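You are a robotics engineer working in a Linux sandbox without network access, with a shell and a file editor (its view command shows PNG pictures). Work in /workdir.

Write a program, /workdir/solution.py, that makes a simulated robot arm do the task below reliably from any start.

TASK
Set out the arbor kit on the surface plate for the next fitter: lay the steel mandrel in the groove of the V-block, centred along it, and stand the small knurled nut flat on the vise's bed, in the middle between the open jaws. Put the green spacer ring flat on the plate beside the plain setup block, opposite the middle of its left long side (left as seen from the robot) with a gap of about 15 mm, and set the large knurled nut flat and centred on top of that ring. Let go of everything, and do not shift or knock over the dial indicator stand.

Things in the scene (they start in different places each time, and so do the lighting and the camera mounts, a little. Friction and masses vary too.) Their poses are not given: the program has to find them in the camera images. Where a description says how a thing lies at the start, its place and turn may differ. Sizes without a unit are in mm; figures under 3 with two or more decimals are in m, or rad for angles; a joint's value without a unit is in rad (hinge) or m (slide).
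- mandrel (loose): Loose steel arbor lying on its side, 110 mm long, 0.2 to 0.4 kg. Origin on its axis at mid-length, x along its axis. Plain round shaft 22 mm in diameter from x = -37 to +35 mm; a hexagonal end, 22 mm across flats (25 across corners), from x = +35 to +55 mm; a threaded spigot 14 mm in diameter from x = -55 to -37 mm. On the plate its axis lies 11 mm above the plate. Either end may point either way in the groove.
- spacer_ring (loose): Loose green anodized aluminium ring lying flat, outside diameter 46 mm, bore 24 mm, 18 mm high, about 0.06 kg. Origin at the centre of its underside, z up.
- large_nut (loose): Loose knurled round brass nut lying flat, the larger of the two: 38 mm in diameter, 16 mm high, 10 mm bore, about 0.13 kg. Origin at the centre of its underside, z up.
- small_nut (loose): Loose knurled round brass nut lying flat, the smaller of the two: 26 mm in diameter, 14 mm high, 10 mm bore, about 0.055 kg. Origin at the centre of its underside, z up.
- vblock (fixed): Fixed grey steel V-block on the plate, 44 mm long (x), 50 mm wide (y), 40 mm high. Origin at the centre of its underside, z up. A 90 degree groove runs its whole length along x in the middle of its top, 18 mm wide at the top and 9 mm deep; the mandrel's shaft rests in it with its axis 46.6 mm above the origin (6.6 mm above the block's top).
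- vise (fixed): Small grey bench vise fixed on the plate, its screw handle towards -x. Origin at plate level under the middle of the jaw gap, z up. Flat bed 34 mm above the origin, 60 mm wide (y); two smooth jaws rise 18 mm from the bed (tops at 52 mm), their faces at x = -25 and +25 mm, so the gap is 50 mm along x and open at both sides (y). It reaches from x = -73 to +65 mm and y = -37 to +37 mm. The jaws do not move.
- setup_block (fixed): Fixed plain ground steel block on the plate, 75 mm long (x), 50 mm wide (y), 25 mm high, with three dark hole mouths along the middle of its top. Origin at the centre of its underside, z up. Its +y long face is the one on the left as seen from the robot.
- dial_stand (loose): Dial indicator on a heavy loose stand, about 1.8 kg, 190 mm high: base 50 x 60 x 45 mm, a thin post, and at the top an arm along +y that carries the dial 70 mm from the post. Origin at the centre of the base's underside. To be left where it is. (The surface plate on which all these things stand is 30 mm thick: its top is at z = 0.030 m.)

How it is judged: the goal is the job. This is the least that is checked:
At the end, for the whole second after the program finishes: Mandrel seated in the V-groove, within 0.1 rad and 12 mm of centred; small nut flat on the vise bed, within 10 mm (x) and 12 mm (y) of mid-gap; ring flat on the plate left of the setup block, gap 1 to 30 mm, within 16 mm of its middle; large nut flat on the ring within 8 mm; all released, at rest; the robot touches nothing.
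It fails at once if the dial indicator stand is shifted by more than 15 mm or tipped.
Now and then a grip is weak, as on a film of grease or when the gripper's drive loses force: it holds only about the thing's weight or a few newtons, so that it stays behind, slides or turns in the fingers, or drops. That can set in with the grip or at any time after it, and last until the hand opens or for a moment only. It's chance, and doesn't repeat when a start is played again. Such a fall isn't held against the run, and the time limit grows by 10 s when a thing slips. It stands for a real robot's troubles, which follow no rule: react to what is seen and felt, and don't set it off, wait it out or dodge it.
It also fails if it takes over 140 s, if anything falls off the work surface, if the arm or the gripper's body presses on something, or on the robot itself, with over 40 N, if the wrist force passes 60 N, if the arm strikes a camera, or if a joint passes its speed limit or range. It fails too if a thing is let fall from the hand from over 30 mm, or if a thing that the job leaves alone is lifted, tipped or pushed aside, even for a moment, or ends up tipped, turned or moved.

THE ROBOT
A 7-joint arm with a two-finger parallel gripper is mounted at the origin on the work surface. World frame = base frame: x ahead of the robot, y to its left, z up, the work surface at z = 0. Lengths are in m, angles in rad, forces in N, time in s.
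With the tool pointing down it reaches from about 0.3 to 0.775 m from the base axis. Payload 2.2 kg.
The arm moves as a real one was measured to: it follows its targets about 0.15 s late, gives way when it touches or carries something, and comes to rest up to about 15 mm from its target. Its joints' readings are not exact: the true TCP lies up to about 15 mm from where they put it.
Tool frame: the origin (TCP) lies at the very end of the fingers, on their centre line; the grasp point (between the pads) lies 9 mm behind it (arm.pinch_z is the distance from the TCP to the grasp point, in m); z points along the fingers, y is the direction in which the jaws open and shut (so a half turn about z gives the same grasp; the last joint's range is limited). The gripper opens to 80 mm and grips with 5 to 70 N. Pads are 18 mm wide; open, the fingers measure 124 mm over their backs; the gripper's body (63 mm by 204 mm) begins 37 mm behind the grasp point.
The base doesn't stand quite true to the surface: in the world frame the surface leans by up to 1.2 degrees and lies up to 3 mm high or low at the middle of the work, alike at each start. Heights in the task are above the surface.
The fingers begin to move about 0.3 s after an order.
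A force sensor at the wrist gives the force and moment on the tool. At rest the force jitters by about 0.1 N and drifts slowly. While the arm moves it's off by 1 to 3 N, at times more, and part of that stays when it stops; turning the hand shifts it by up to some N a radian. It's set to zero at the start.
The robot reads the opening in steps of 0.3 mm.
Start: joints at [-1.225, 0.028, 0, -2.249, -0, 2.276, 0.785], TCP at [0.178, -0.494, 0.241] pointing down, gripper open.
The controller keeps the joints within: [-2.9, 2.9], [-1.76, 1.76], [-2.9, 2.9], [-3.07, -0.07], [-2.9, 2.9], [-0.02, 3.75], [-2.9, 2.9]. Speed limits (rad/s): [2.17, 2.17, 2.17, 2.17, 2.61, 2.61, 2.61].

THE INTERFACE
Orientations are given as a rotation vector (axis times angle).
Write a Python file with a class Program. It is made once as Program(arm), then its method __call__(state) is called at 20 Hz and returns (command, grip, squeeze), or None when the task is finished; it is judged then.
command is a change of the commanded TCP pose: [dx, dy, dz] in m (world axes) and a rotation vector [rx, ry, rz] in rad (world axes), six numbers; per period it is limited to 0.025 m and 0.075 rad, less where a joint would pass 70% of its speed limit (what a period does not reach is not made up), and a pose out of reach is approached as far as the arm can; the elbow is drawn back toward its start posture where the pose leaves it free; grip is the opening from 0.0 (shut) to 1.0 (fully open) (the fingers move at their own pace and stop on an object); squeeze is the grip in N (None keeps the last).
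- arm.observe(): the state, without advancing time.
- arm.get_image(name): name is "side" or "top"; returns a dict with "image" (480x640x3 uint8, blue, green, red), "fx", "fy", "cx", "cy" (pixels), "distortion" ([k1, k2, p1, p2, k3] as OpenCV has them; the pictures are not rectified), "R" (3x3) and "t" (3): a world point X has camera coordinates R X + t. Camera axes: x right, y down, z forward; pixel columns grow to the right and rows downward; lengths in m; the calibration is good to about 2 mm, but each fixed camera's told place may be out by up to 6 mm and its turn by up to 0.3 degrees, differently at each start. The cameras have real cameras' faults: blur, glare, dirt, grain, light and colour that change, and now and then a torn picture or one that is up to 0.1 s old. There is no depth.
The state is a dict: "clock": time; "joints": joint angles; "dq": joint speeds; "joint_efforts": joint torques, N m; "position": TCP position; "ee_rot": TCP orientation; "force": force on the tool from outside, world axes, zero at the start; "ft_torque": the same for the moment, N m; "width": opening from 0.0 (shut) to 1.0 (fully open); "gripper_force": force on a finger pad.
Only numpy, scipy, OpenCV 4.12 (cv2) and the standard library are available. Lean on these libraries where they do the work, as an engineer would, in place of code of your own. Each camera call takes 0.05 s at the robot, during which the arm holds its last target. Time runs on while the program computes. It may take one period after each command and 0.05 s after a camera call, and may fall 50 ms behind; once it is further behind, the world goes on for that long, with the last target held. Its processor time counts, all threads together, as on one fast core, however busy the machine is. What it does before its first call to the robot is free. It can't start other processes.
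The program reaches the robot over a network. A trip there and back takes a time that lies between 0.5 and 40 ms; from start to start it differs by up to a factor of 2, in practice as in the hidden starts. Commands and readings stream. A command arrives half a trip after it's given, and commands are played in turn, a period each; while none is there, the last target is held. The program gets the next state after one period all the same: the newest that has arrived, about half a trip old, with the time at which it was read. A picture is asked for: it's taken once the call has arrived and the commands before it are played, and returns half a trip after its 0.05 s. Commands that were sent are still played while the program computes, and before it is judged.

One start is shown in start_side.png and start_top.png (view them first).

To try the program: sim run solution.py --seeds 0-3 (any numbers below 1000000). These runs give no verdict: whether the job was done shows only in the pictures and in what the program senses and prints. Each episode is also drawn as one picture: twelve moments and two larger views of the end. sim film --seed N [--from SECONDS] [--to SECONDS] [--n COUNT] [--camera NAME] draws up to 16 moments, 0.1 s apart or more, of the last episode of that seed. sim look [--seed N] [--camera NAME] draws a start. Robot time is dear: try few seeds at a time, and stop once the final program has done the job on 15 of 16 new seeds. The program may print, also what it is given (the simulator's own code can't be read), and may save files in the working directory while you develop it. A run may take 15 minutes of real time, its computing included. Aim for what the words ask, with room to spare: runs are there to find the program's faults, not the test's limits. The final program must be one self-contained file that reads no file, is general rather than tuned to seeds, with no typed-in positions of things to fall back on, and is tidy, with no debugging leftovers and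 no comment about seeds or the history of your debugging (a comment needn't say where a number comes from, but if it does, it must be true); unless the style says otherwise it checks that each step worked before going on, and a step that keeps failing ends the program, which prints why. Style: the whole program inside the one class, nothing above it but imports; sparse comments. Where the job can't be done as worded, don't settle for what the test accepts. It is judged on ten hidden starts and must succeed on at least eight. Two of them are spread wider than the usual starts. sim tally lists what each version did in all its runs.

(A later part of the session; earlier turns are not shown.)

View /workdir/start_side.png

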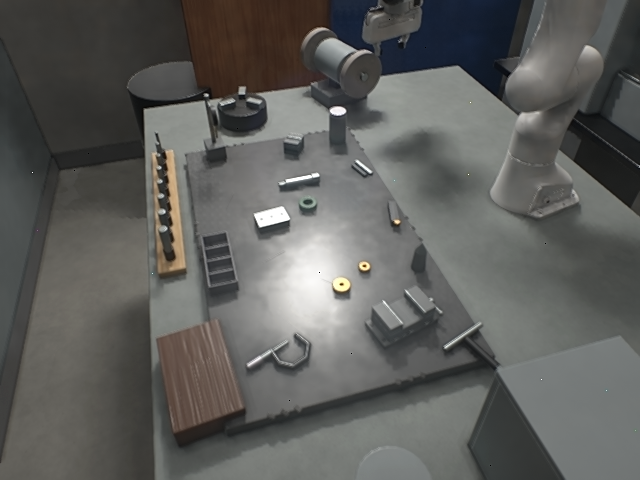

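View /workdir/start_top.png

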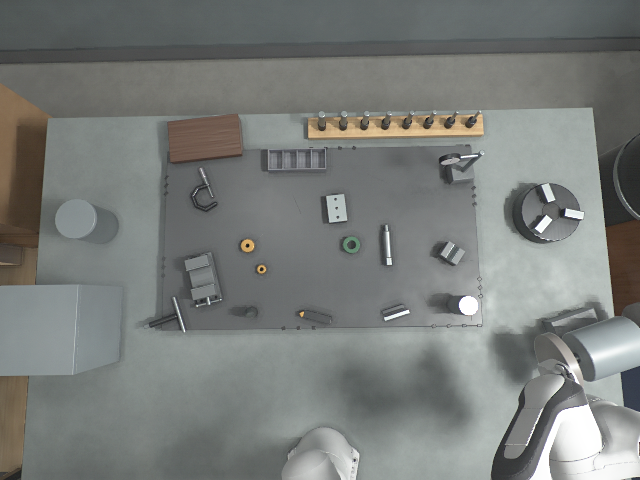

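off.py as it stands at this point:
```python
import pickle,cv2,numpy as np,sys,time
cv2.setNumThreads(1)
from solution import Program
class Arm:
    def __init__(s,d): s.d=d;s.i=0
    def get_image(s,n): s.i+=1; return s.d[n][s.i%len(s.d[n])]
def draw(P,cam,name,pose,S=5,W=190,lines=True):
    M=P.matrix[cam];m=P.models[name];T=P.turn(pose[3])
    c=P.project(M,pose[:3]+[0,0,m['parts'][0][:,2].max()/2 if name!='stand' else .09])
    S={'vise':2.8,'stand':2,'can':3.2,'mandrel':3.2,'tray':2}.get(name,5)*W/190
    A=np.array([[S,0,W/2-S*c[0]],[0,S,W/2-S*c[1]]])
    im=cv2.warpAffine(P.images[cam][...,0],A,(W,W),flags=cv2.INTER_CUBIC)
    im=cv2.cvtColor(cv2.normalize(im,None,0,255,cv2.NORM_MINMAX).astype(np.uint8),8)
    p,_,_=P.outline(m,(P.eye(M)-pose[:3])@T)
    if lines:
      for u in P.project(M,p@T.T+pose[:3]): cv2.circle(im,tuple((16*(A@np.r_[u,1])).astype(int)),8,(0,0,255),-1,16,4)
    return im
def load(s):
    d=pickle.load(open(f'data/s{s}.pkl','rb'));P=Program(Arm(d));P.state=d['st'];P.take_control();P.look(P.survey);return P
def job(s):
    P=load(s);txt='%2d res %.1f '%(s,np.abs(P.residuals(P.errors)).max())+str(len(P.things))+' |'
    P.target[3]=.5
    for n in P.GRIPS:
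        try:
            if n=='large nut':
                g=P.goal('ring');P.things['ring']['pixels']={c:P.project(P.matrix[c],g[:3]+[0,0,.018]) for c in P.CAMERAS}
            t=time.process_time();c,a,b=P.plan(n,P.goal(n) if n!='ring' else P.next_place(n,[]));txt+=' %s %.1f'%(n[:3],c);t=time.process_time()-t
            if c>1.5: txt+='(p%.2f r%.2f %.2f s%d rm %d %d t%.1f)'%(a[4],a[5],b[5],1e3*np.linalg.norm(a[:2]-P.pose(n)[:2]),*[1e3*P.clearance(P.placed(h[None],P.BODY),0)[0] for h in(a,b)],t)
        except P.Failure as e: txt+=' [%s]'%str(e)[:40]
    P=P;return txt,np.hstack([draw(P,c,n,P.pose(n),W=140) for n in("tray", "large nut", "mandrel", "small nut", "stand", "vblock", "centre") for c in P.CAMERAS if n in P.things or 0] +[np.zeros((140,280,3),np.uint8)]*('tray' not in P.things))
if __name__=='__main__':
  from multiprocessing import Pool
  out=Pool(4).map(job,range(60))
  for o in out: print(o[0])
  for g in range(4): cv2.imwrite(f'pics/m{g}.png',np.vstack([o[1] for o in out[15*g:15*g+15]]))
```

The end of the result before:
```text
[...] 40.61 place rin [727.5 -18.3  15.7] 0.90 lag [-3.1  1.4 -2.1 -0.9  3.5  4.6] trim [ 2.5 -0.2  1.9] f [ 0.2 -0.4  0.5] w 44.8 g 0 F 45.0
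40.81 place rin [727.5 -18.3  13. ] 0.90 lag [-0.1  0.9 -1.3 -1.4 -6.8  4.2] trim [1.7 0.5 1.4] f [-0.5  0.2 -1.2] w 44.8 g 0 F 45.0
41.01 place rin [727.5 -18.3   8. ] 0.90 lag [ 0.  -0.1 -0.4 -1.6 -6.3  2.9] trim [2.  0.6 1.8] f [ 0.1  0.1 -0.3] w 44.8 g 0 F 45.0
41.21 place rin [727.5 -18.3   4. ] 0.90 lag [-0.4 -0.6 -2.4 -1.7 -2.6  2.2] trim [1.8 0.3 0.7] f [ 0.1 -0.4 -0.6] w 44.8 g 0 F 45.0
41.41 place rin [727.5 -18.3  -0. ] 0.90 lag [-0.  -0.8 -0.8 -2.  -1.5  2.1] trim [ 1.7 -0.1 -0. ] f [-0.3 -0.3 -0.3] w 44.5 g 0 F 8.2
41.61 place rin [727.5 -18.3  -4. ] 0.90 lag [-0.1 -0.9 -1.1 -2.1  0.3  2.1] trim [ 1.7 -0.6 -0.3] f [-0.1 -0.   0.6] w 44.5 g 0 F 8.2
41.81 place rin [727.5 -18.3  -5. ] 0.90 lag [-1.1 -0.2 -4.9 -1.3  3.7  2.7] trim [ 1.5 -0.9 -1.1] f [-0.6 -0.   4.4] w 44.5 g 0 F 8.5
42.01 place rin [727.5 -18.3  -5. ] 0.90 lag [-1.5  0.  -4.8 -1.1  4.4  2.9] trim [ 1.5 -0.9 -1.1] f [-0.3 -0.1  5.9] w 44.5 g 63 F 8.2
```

```bash
cd /workdir && awk 'length>100' solution.py; md5sum solution.py; sim run solution.py --seeds 100-103; sim tally | tail -2; sim film --seed 100 --from 0 --to 200 --n 2 --camera top
```

```text
02c9787ff0b546fc6af54138cb4a43d1  solution.py
seed 100: ran (69.16 s, 3.74 s of it while the program computed)
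  peaks (forces smoothed over 0.04 s; joint_speed as a share of its limit): {'wrist_N': 9.89, 'joint_speed': 0.51}
  printed:
    The kit is set out.
seed 101: ran (72.23 s, 4.03 s of it while the program computed)
  peaks (forces smoothed over 0.04 s; joint_speed as a share of its limit): {'wrist_N': 13.77, 'joint_speed': 0.5}
  printed:
    The kit is set out.
seed 102: ran (137.87 s, 3.75 s of it while the program computed)
  peaks (forces smoothed over 0.04 s; joint_speed as a share of its limit): {'wrist_N': 8.34, 'joint_speed': 0.52}
  printed:
    26.0 s, small nut: the grip is weak
    50.7 s, mandrel: nothing was felt where it should have been set down
    65.2 s, mandrel: nothing was felt where it should have been set down
    85.3 s, mandrel: nothing was felt where it should have been set down
    99.8 s, mandrel: nothing was felt where it should have been set down
    120.5 s, mandrel: nothing was felt where it should have been set down
    129.9 s, mandrel: the grip is weak
    Stopped: the mandrel is not in place after 6 tries; the setup block is too near the plate's edge for the ring to stand beside it with a gap of about 15 mm; the large nut has no ring to stand on.
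seed 103: ran (67.52 s, 4.67 s of it while the program computed)
  peaks (forces smoothed over 0.04 s; joint_speed as a share of its limit): {'wrist_N': 12.54, 'joint_speed': 0.5}
  printed:
    Stopped: the hand has no room to move the small nut.
seed 100 drawn, picture: /workdir/pics/film_87_100.png
seed 101 drawn, picture: /workdir/pics/film_87_101.png
seed 102 drawn, picture: /workdir/pics/film_87_102.png
seed 103 drawn, picture: /workdir/pics/film_87_103.png
4 run
version 9, dbg.py: 4 runs, on seeds 1,32,35,40; peak wrist force 14 N, highest fall 0 mm, largest shift of a thing to be left alone 0 mm
version 10, solution.py as it stands: 4 runs, on seeds 100-103; peak wrist force 14 N, highest fall 0 mm, largest shift of a thing to be left alone 0 mm
picture: /workdir/pics/part_0_100.png
```

View /workdir/pics/film_87_102.png

View /workdir/pics/film_87_103.png

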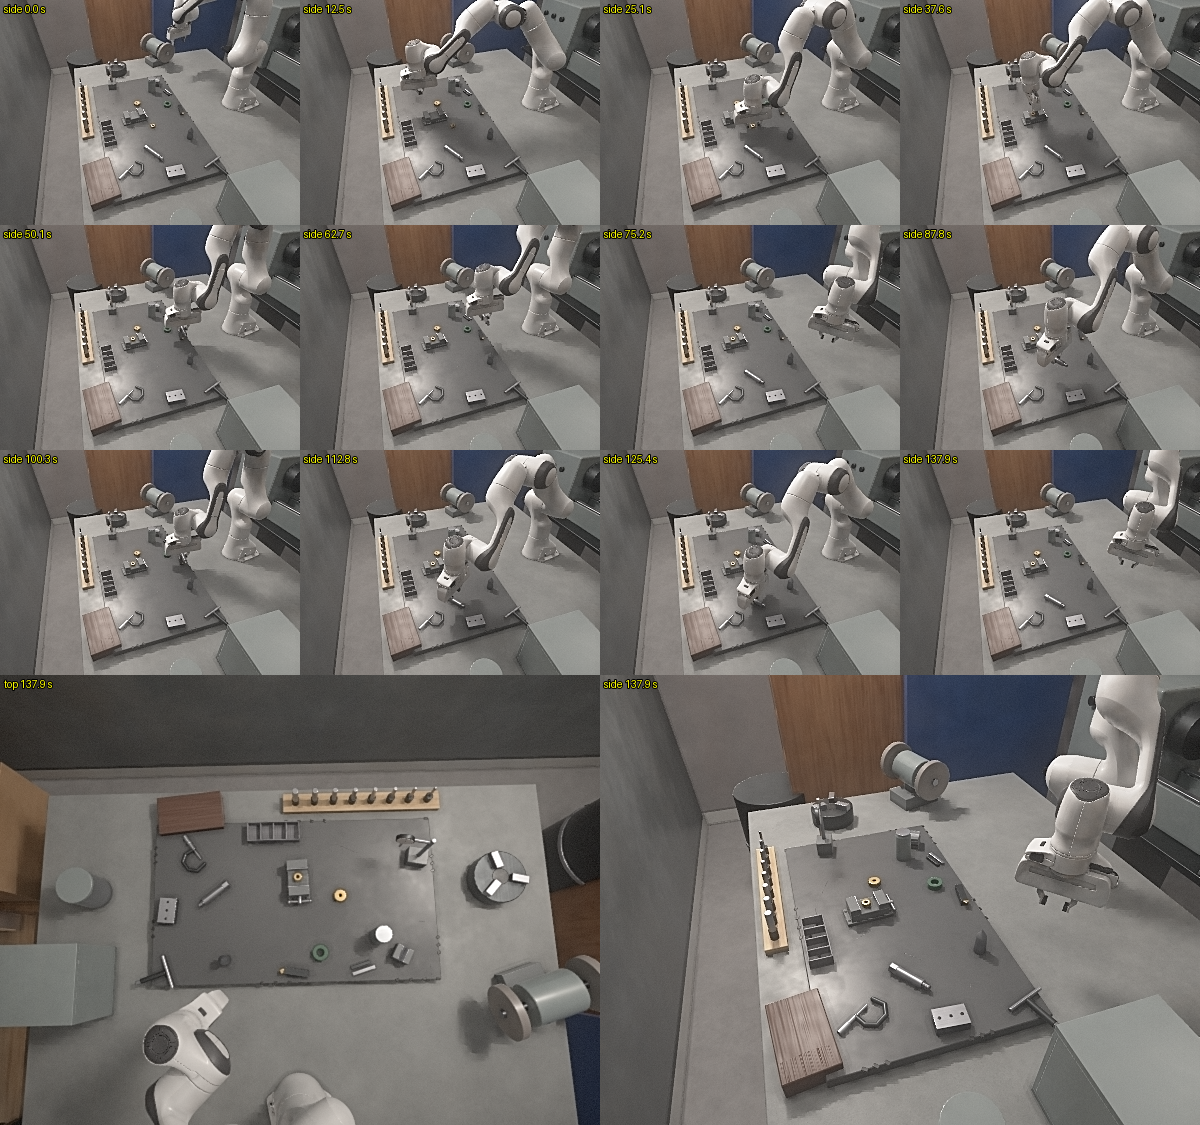

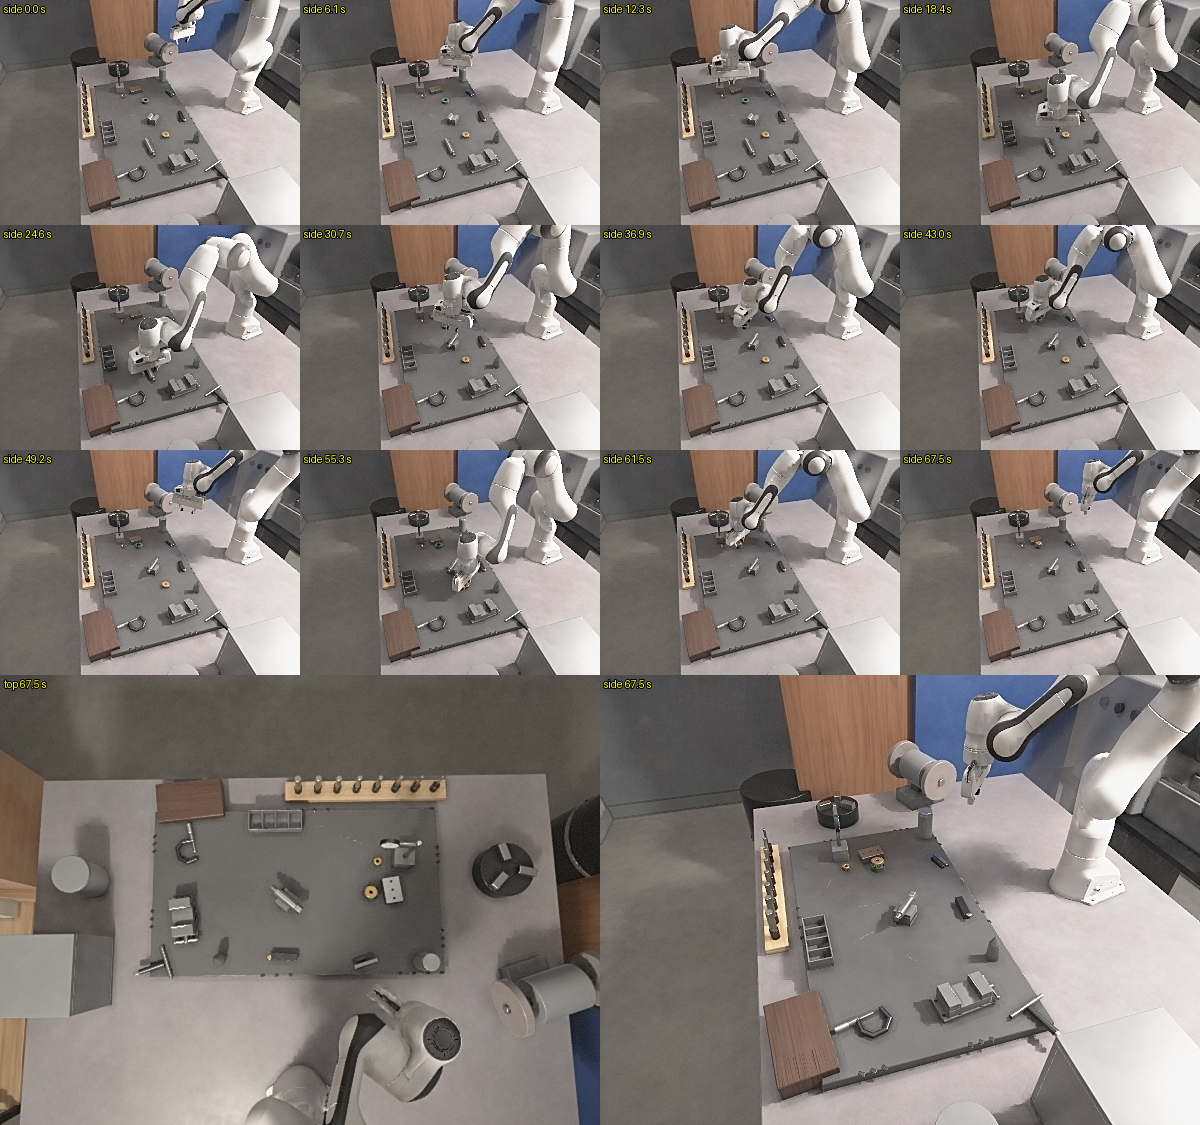

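```bash
cd /workdir && cat cap.py; ls *.sh; ls data | head -3; df -h /workdir | tail -1; history | tail
```

```text
import numpy as np, pickle, time, os
class Program:
    def __init__(s, arm):
        s.arm=arm
    def __call__(s, st):
        d={'top':[s.arm.get_image('top') for _ in range(5)],'side':[s.arm.get_image('side') for _ in range(5)],'st':st}
        n='%d'%abs(d['top'][0]['t'][0]*1e9)
        pickle.dump(d,open('/workdir/data/c%s.pkl'%n,'wb'))
        print('ID',n)
        return None
go.sh
ex0.pkl
h3.pkl
h4.pkl
/dev/vda        252G  3.7G   78G   5% /
```

```bash
cd /workdir && export OMP_NUM_THREADS=1 OPENBLAS_NUM_THREADS=1 && sim run cap.py --seeds 60-103 > o.txt; awk '/^seed.*:/{s=$2; sub(":","",s)} /ID/{print "mv data/c"$2".pkl data/s"s".pkl"}' o.txt | sh; ls data/s*.pkl | wc -l; cat > sv.py <<'E'
from off import *
np.set_printoptions(precision=2,suppress=True,linewidth=220)
def job2(s):
  try:
    P=load(s)
  except Exception as e: return '%d FAIL %r'%(s,e),np.zeros((110,110*14,3),np.uint8)
  o='%d res %.1f'%(s,np.abs(P.residuals(P.errors)).max())
  for n in ('vblock','block','vise','stand','can','tray'):
    if n in P.things: o+=' %s %.2f/%.2f'%(n,*P.things[n]['scores'].values())
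  o+=' vb %s'%P.pose('vblock')[:2]
  im=np.hstack([draw(P,c,n,P.pose(n),W=110) for n in("vblock", "block", "vise", "mandrel", "stand", "can", "centre") for c in P.CAMERAS if n in P.things]+[np.zeros((110,220,3),np.uint8)]*('can' not in P.things));cv2.putText(im,str(s),(2,14),0,.5,(0,255,255),2)
  return o,im
if __name__=='__main__':
  from multiprocessing import Pool
  a,b=map(int,sys.argv[1:3]);out=Pool(4).map(job2,range(a,b))
  for o in out: print(o[0])
  for g in range(0,len(out),15): cv2.imwrite(f'pics/m{g//15}.png',np.vstack([o[1] for o in out[g:g+15]]))
E
python3 sv.py 60 104; sed -i 's/map(job,range(60))/map(job,range(*map(int,sys.argv[1:3])))/; /for g in range(4)/d' off.py; python3 off.py 60 104
```

```text
104
60 res 1.6 vblock 0.44/0.28 block 0.80/0.59 vise 0.58/0.42 stand 0.58/0.46 can 0.76/0.74 tray 0.70/0.65 vb [ 0.41 -0.32]
61 res 0.7 vblock 0.50/0.51 block 0.83/0.62 vise 0.55/0.50 stand 0.58/0.48 can 0.73/0.46 tray 0.76/0.65 vb [ 0.64 -0.03]
62 res 1.2 vblock 0.53/0.55 block 0.75/0.60 vise 0.56/0.46 stand 0.45/0.46 can 0.77/0.46 tray 0.76/0.66 vb [ 0.66 -0.01]
63 res 2.1 vblock 0.52/0.35 block 0.80/0.59 vise 0.59/0.40 stand 0.49/0.30 can 0.80/0.49 tray 0.70/0.50 vb [ 0.42 -0.34]
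64 res 1.4 vblock 0.54/0.62 block 0.75/0.73 vise 0.58/0.39 stand 0.61/0.50 can 0.80/0.44 tray 0.65/0.63 vb [0.58 0.07]
65 res 1.6 vblock 0.43/0.55 block 0.78/0.60 vise 0.44/0.48 stand 0.54/0.56 can 0.68/0.65 tray 0.67/0.77 vb [0.66 0.09]
66 res 1.4 vblock 0.63/0.44 block 0.85/0.61 vise 0.60/0.50 stand 0.57/0.33 can 0.77/0.44 tray 0.68/0.69 vb [ 0.56 -0.32]
67 res 1.5 vblock 0.57/0.46 block 0.78/0.76 vise 0.60/0.52 stand 0.59/0.49 can 0.82/0.58 tray 0.55/0.62 vb [ 0.61 -0.22]
68 res 1.4 vblock 0.55/0.34 block 0.85/0.45 vise 0.53/0.37 stand 0.61/0.39 can 0.75/0.62 tray 0.69/0.53 vb [ 0.54 -0.31]
69 res 1.1 vblock 0.46/0.50 block 0.72/0.72 vise 0.48/0.46 stand 0.55/0.43 can 0.67/0.70 tray 0.61/0.72 vb [0.6  0.28]
70 res 1.1 vblock 0.55/0.29 block 0.81/0.68 vise 0.56/0.46 stand 0.56/0.46 can 0.72/0.74 tray 0.73/0.66 vb [ 0.56 -0.35]
71 res 2.3 vblock 0.53/0.55 block 0.74/0.27 vise 0.59/0.55 stand 0.63/0.58 can 0.86/0.58 tray 0.74/0.70 vb [0.45 0.23]
72 res 1.0 vblock 0.48/0.57 block 0.79/0.73 vise 0.56/0.43 stand 0.53/0.49 can 0.76/0.40 tray 0.63/0.64 vb [0.6  0.33]
73 res 1.5 vblock 0.53/0.38 block 0.77/0.30 vise 0.59/0.51 stand 0.56/0.42 can 0.75/0.57 tray 0.67/0.61 vb [ 0.69 -0.08]
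74 res 1.9 vblock 0.54/0.48 block 0.76/0.62 vise 0.57/0.50 stand 0.52/0.43 can 0.79/0.49 tray 0.66/0.62 vb [0.4  0.31]
75 res 1.5 vblock 0.46/0.47 block 0.82/0.66 vise 0.54/0.45 stand 0.62/0.51 can 0.68/0.44 tray 0.66/0.71 vb [ 0.7  -0.09]
76 res 1.3 vblock 0.48/0.45 block 0.68/0.62 vise 0.51/0.42 stand 0.50/0.54 can 0.60/0.69 tray 0.51/0.65 vb [ 0.52 -0.05]
77 res 1.4 vblock 0.57/0.64 block 0.86/0.68 vise 0.64/0.43 stand 0.60/0.53 can 0.87/0.48 tray 0.73/0.65 vb [0.61 0.38]
78 res 3.2 vblock 0.58/0.39 block 0.75/0.76 vise 0.65/0.51 stand 0.60/0.42 can 0.85/0.46 tray 0.78/0.69 vb [ 0.49 -0.3 ]
79 res 2.0 vblock 0.47/0.39 block 0.76/0.41 vise 0.56/0.47 stand 0.51/0.49 can 0.74/0.44 tray 0.69/0.66 vb [0.66 0.02]
80 res 2.3 vblock 0.54/0.39 block 0.80/0.68 vise 0.62/0.45 stand 0.61/0.50 can 0.71/0.46 tray 0.70/0.64 vb [ 0.59 -0.32]
81 res 0.6 vblock 0.47/0.51 block 0.78/0.72 vise 0.51/0.28 stand 0.54/0.40 can 0.72/0.58 tray 0.65/0.66 vb [0.62 0.04]
82 res 0.9 vblock 0.53/0.39 block 0.86/0.64 vise 0.57/0.25 stand 0.57/0.44 can 0.76/0.52 tray 0.67/0.64 vb [0.57 0.19]
83 res 3.0 vblock 0.52/0.53 block 0.81/0.73 vise 0.64/0.50 stand 0.51/0.46 can 0.76/0.53 tray 0.68/0.65 vb [ 0.55 -0.28]
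84 res 1.5 vblock 0.45/0.43 block 0.81/0.57 vise 0.53/0.45 stand 0.58/0.60 can 0.70/0.55 tray 0.77/0.57 vb [ 0.61 -0.01]
85 res 1.5 vblock 0.57/0.58 block 0.85/0.69 vise 0.55/0.48 stand 0.59/0.59 can 0.75/0.51 tray 0.63/0.70 vb [0.47 0.2 ]
86 res 1.4 vblock 0.54/0.53 block 0.79/0.70 vise 0.51/0.54 stand 0.54/0.47 can 0.81/0.30 tray 0.49/0.60 vb [ 0.43 -0.29]
87 res 1.3 vblock 0.44/0.54 block 0.72/0.72 vise 0.40/0.20 stand 0.46/0.41 can 0.79/0.64 tray 0.47/0.60 vb [0.48 0.32]
88 res 1.4 vblock 0.52/0.36 block 0.75/0.63 vise 0.53/0.46 stand 0.57/0.31 can 0.72/0.41 tray 0.53/0.62 vb [ 0.53 -0.3 ]
89 res 1.9 vblock 0.58/0.48 block 0.79/0.77 vise 0.59/0.45 stand 0.59/0.48 can 0.83/0.57 tray 0.74/0.60 vb [ 0.52 -0.05]
90 res 2.0 vblock 0.47/0.58 block 0.78/0.48 vise 0.53/0.42 stand 0.51/0.50 can 0.71/0.58 tray 0.73/0.65 vb [0.7  0.06]
91 res 2.0 vblock 0.60/0.51 block 0.79/0.54 vise 0.56/0.55 stand 0.61/0.44 can 0.86/0.50 tray 0.70/0.58 vb [0.56 0.09]
92 res 1.0 vblock 0.58/0.57 block 0.81/0.70 vise 0.58/0.42 stand 0.67/0.49 can 0.81/0.48 tray 0.75/0.66 vb [0.55 0.24]
93 res 1.4 vblock 0.51/0.52 block 0.79/0.63 vise 0.62/0.49 stand 0.55/0.55 can 0.83/0.52 tray 0.73/0.54 vb [0.43 0.25]
94 res 1.1 vblock 0.56/0.48 block 0.81/0.34 vise 0.64/0.42 stand 0.51/0.34 can 0.84/0.43 tray 0.66/0.59 vb [0.47 0.25]
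95 res 0.9 vblock 0.54/0.61 block 0.75/0.54 vise 0.64/0.45 stand 0.65/0.52 can 0.72/0.56 tray 0.59/0.66 vb [0.49 0.32]
96 res 1.2 vblock 0.63/0.36 block 0.79/0.56 vise 0.61/0.41 stand 0.57/0.27 can 0.87/0.38 tray 0.76/0.43 vb [ 0.49 -0.34]
97 res 1.0 vblock 0.45/0.44 block 0.78/0.72 vise 0.55/0.42 stand 0.53/0.39 can 0.74/0.48 tray 0.59/0.65 vb [0.51 0.3 ]
98 res 1.6 vblock 0.57/0.49 block 0.74/0.55 vise 0.62/0.40 stand 0.60/0.55 can 0.72/0.58 tray 0.72/0.64 vb [0.53 0.28]
99 res 1.6 vblock 0.52/0.29 block 0.77/0.76 vise 0.63/0.46 stand 0.55/0.54 can 0.84/0.46 tray 0.60/0.64 vb [ 0.54 -0.34]
100 res 1.6 vblock 0.53/0.48 block 0.78/0.63 vise 0.62/0.46 stand 0.57/0.43 can 0.76/0.52 tray 0.52/0.59 vb [ 0.6  -0.08]
101 res 1.4 vblock 0.59/0.46 block 0.77/0.60 vise 0.60/0.41 stand 0.62/0.47 can 0.68/0.69 tray 0.55/0.63 vb [ 0.67 -0.01]
102 res 1.4 vblock 0.37/0.26 block 0.78/0.73 vise 0.59/0.49 stand 0.64/0.42 can 0.71/0.56 tray 0.79/0.63 vb [0.36 0.01]
103 res 1.3 vblock 0.58/0.47 block 0.82/0.45 vise 0.57/0.44 stand 0.61/0.52 can 0.75/0.45 tray 0.74/0.60 vb [0.55 0.04]
60 res 1.6 11 | man 6.3(p-0.60 r0.00 0.00 s9 rm 20 43 t0.3) sma 0.0 rin 0.1 lar 0.1
61 res 0.7 11 | man 5.9(p0.00 r0.10 0.00 s5 rm 16 47 t0.3) sma 0.1 rin 0.2 lar 0.1
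62 res 1.2 12 | man 0.2 sma 0.0 rin 4.0(p0.60 r0.00 0.00 s5 rm 29 23 t1.1) lar 2.3(p0.00 r0.00 -0.22 s0 rm 40 29 t0.5)
63 res 2.1 11 | man 0.4 sma 0.6 rin 0.1 lar 0.1
64 res 1.4 11 | man 0.1 sma 0.1 [the setup block is too near the plate's ] lar 1.3
65 res 1.6 11 | man 3.5(p0.00 r0.10 0.00 s5 rm 9 47 t0.2) sma 0.2 rin 0.4 lar 3.4(p-0.30 r0.00 0.00 s2 rm 18 34 t0.4)
66 res 1.4 11 | man 0.3 sma 0.2 rin 0.1 lar 0.1
67 res 1.5 11 | man 1.0 sma 2.3(p0.00 r0.00 0.00 s0 rm 10 31 t0.2) rin 0.2 lar 0.1
68 res 1.4 11 | man 5.1(p-0.45 r0.00 0.00 s11 rm 21 27 t0.2) sma 0.2 rin 0.1 lar 0.1
69 res 1.1 11 | man 1.0 sma 0.3 [something is in the ring's place] lar 1.0
70 res 1.1 11 | man 1.6(p0.15 r0.00 0.00 s3 rm 17 46 t0.1) sma 0.1 rin 0.3 lar 0.2
71 res 2.3 11 | man 0.2 sma 0.3 [something is in the ring's place] lar 6.6(p0.60 r0.00 0.00 s5 rm 15 13 t0.9)
72 res 1.0 11 | man 0.2 sma 0.1 rin 0.1 lar 0.1
73 res 1.5 11 | man 0.2 sma 0.1 [something is in the ring's place] lar 5.4(p-0.60 r0.00 0.00 s5 rm 77 14 t0.9)
74 res 1.9 12 | man 4.2(p-0.45 r0.00 0.00 s1 rm 21 24 t0.4) sma 0.0 rin 0.2 lar 0.1
75 res 1.5 11 | man 1.9(p-0.15 r-0.10 0.00 s3 rm 15 46 t0.1) sma 0.6 rin 0.1 lar 1.2
76 res 1.3 11 | man 1.9(p-0.15 r0.00 0.00 s3 rm 23 32 t0.1) sma 2.4(p-0.15 r0.00 -0.11 s1 rm 16 21 t0.2) rin 1.9(p0.00 r0.00 0.00 s0 rm 12 25 t0.4) lar 0.1
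77 res 1.4 11 | man 0.2 sma 1.1 rin 3.2(p0.45 r0.00 0.00 s3 rm 18 22 t0.9) lar 0.2
78 res 3.2 11 | man 0.2 sma 0.1 rin 0.2 lar 0.3
79 res 2.0 11 | man 0.4 sma 0.1 rin 0.3 lar 0.3
80 res 2.3 11 | man 0.5 sma 0.0 rin 0.8 lar 0.4
81 res 0.6 11 | man 0.4 sma 3.0(p0.00 r0.00 0.33 s0 rm 97 24 t0.3) rin 1.3 lar 1.1
82 res 0.9 11 | man 1.2 sma 2.4(p0.00 r0.00 0.22 s0 rm 24 22 t0.2) [something is in the ring's place] lar 0.1
83 res 3.0 11 | man 0.2 sma 0.1 rin 2.1(p0.00 r0.00 0.00 s0 rm 33 24 t0.6) lar 1.8(p0.00 r0.00 0.00 s0 rm 26 42 t0.3)
84 res 1.5 11 | man 1.2 sma 0.1 rin 0.1 lar 0.1
85 res 1.5 11 | man 0.2 sma 0.1 rin 0.1 lar 0.1
86 res 1.4 11 | man 4.1(p0.15 r0.00 -0.33 s6 rm 39 22 t0.5) sma 0.1 rin 0.1 lar 0.1
87 res 1.3 12 | man 6.7(p-0.60 r0.00 0.00 s9 rm 18 34 t0.5) sma 4.7(p-0.15 r0.00 0.33 s1 rm 18 16 t0.3) rin 1.7(p-0.15 r0.00 0.00 s1 rm 24 21 t0.3) lar 0.1
88 res 1.4 11 | man 0.4 sma 0.1 rin 0.3 lar 0.4
89 res 1.9 11 | man 0.2 sma 0.1 rin 0.2 lar 0.1
90 res 2.0 11 | man 0.2 sma 0.0 rin 0.1 lar 0.2
91 res 2.0 11 | man 1.1 sma 0.0 rin 0.2 lar 0.7
92 res 1.0 11 | man 0.3 sma 0.3 rin 0.1 lar 0.3
93 res 1.4 12 | man 1.8(p0.00 r0.00 -0.11 s4 rm 55 19 t0.1) sma 3.1(p-0.30 r0.00 0.00 s2 rm 20 17 t0.2) [something is in the ring's place] lar 1.9(p0.15 r0.00 0.00 s1 rm 28 43 t0.2)
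94 res 1.1 11 | man 5.3(p-0.15 r0.10 0.00 s3 rm 10 28 t0.3) sma 0.0 rin 6.0(p-0.45 r0.00 -0.33 s3 rm 74 28 t1.2) lar 2.7(p0.00 r0.00 -0.22 s0 rm 20 31 t0.5)
95 res 0.9 11 | man 1.6(p0.00 r0.00 0.00 s4 rm 63 41 t0.1) sma 0.0 rin 3.2(p0.00 r0.00 0.00 s0 rm 60 24 t1.1) lar 0.3
96 res 1.2 11 | man 0.1 sma 1.1 rin 0.1 lar 0.1
97 res 1.0 11 | man 0.4 sma 0.2 rin 0.1 lar 0.1
98 res 1.6 11 | man 0.3 sma 0.1 rin 1.5 lar 0.8
99 res 1.6 11 | man 0.1 sma 0.1 rin 0.4 lar 0.2
100 res 1.6 11 | man 0.2 sma 0.3 rin 0.1 lar 0.1
101 res 1.4 11 | man 0.0 sma 0.1 rin 0.4 lar 0.4
102 res 1.4 11 | man 1.2 sma 0.2 [the setup block is too near the plate's ] lar 1.5
103 res 1.3 11 | man 0.3 [the hand has no room to move the small n] rin 2.1(p-0.15 r0.00 0.00 s1 rm 42 19 t1.0) lar 1.5
```

View /workdir/pics/m0.png

View /workdir/pics/m1.png

View /workdir/pics/m2.png

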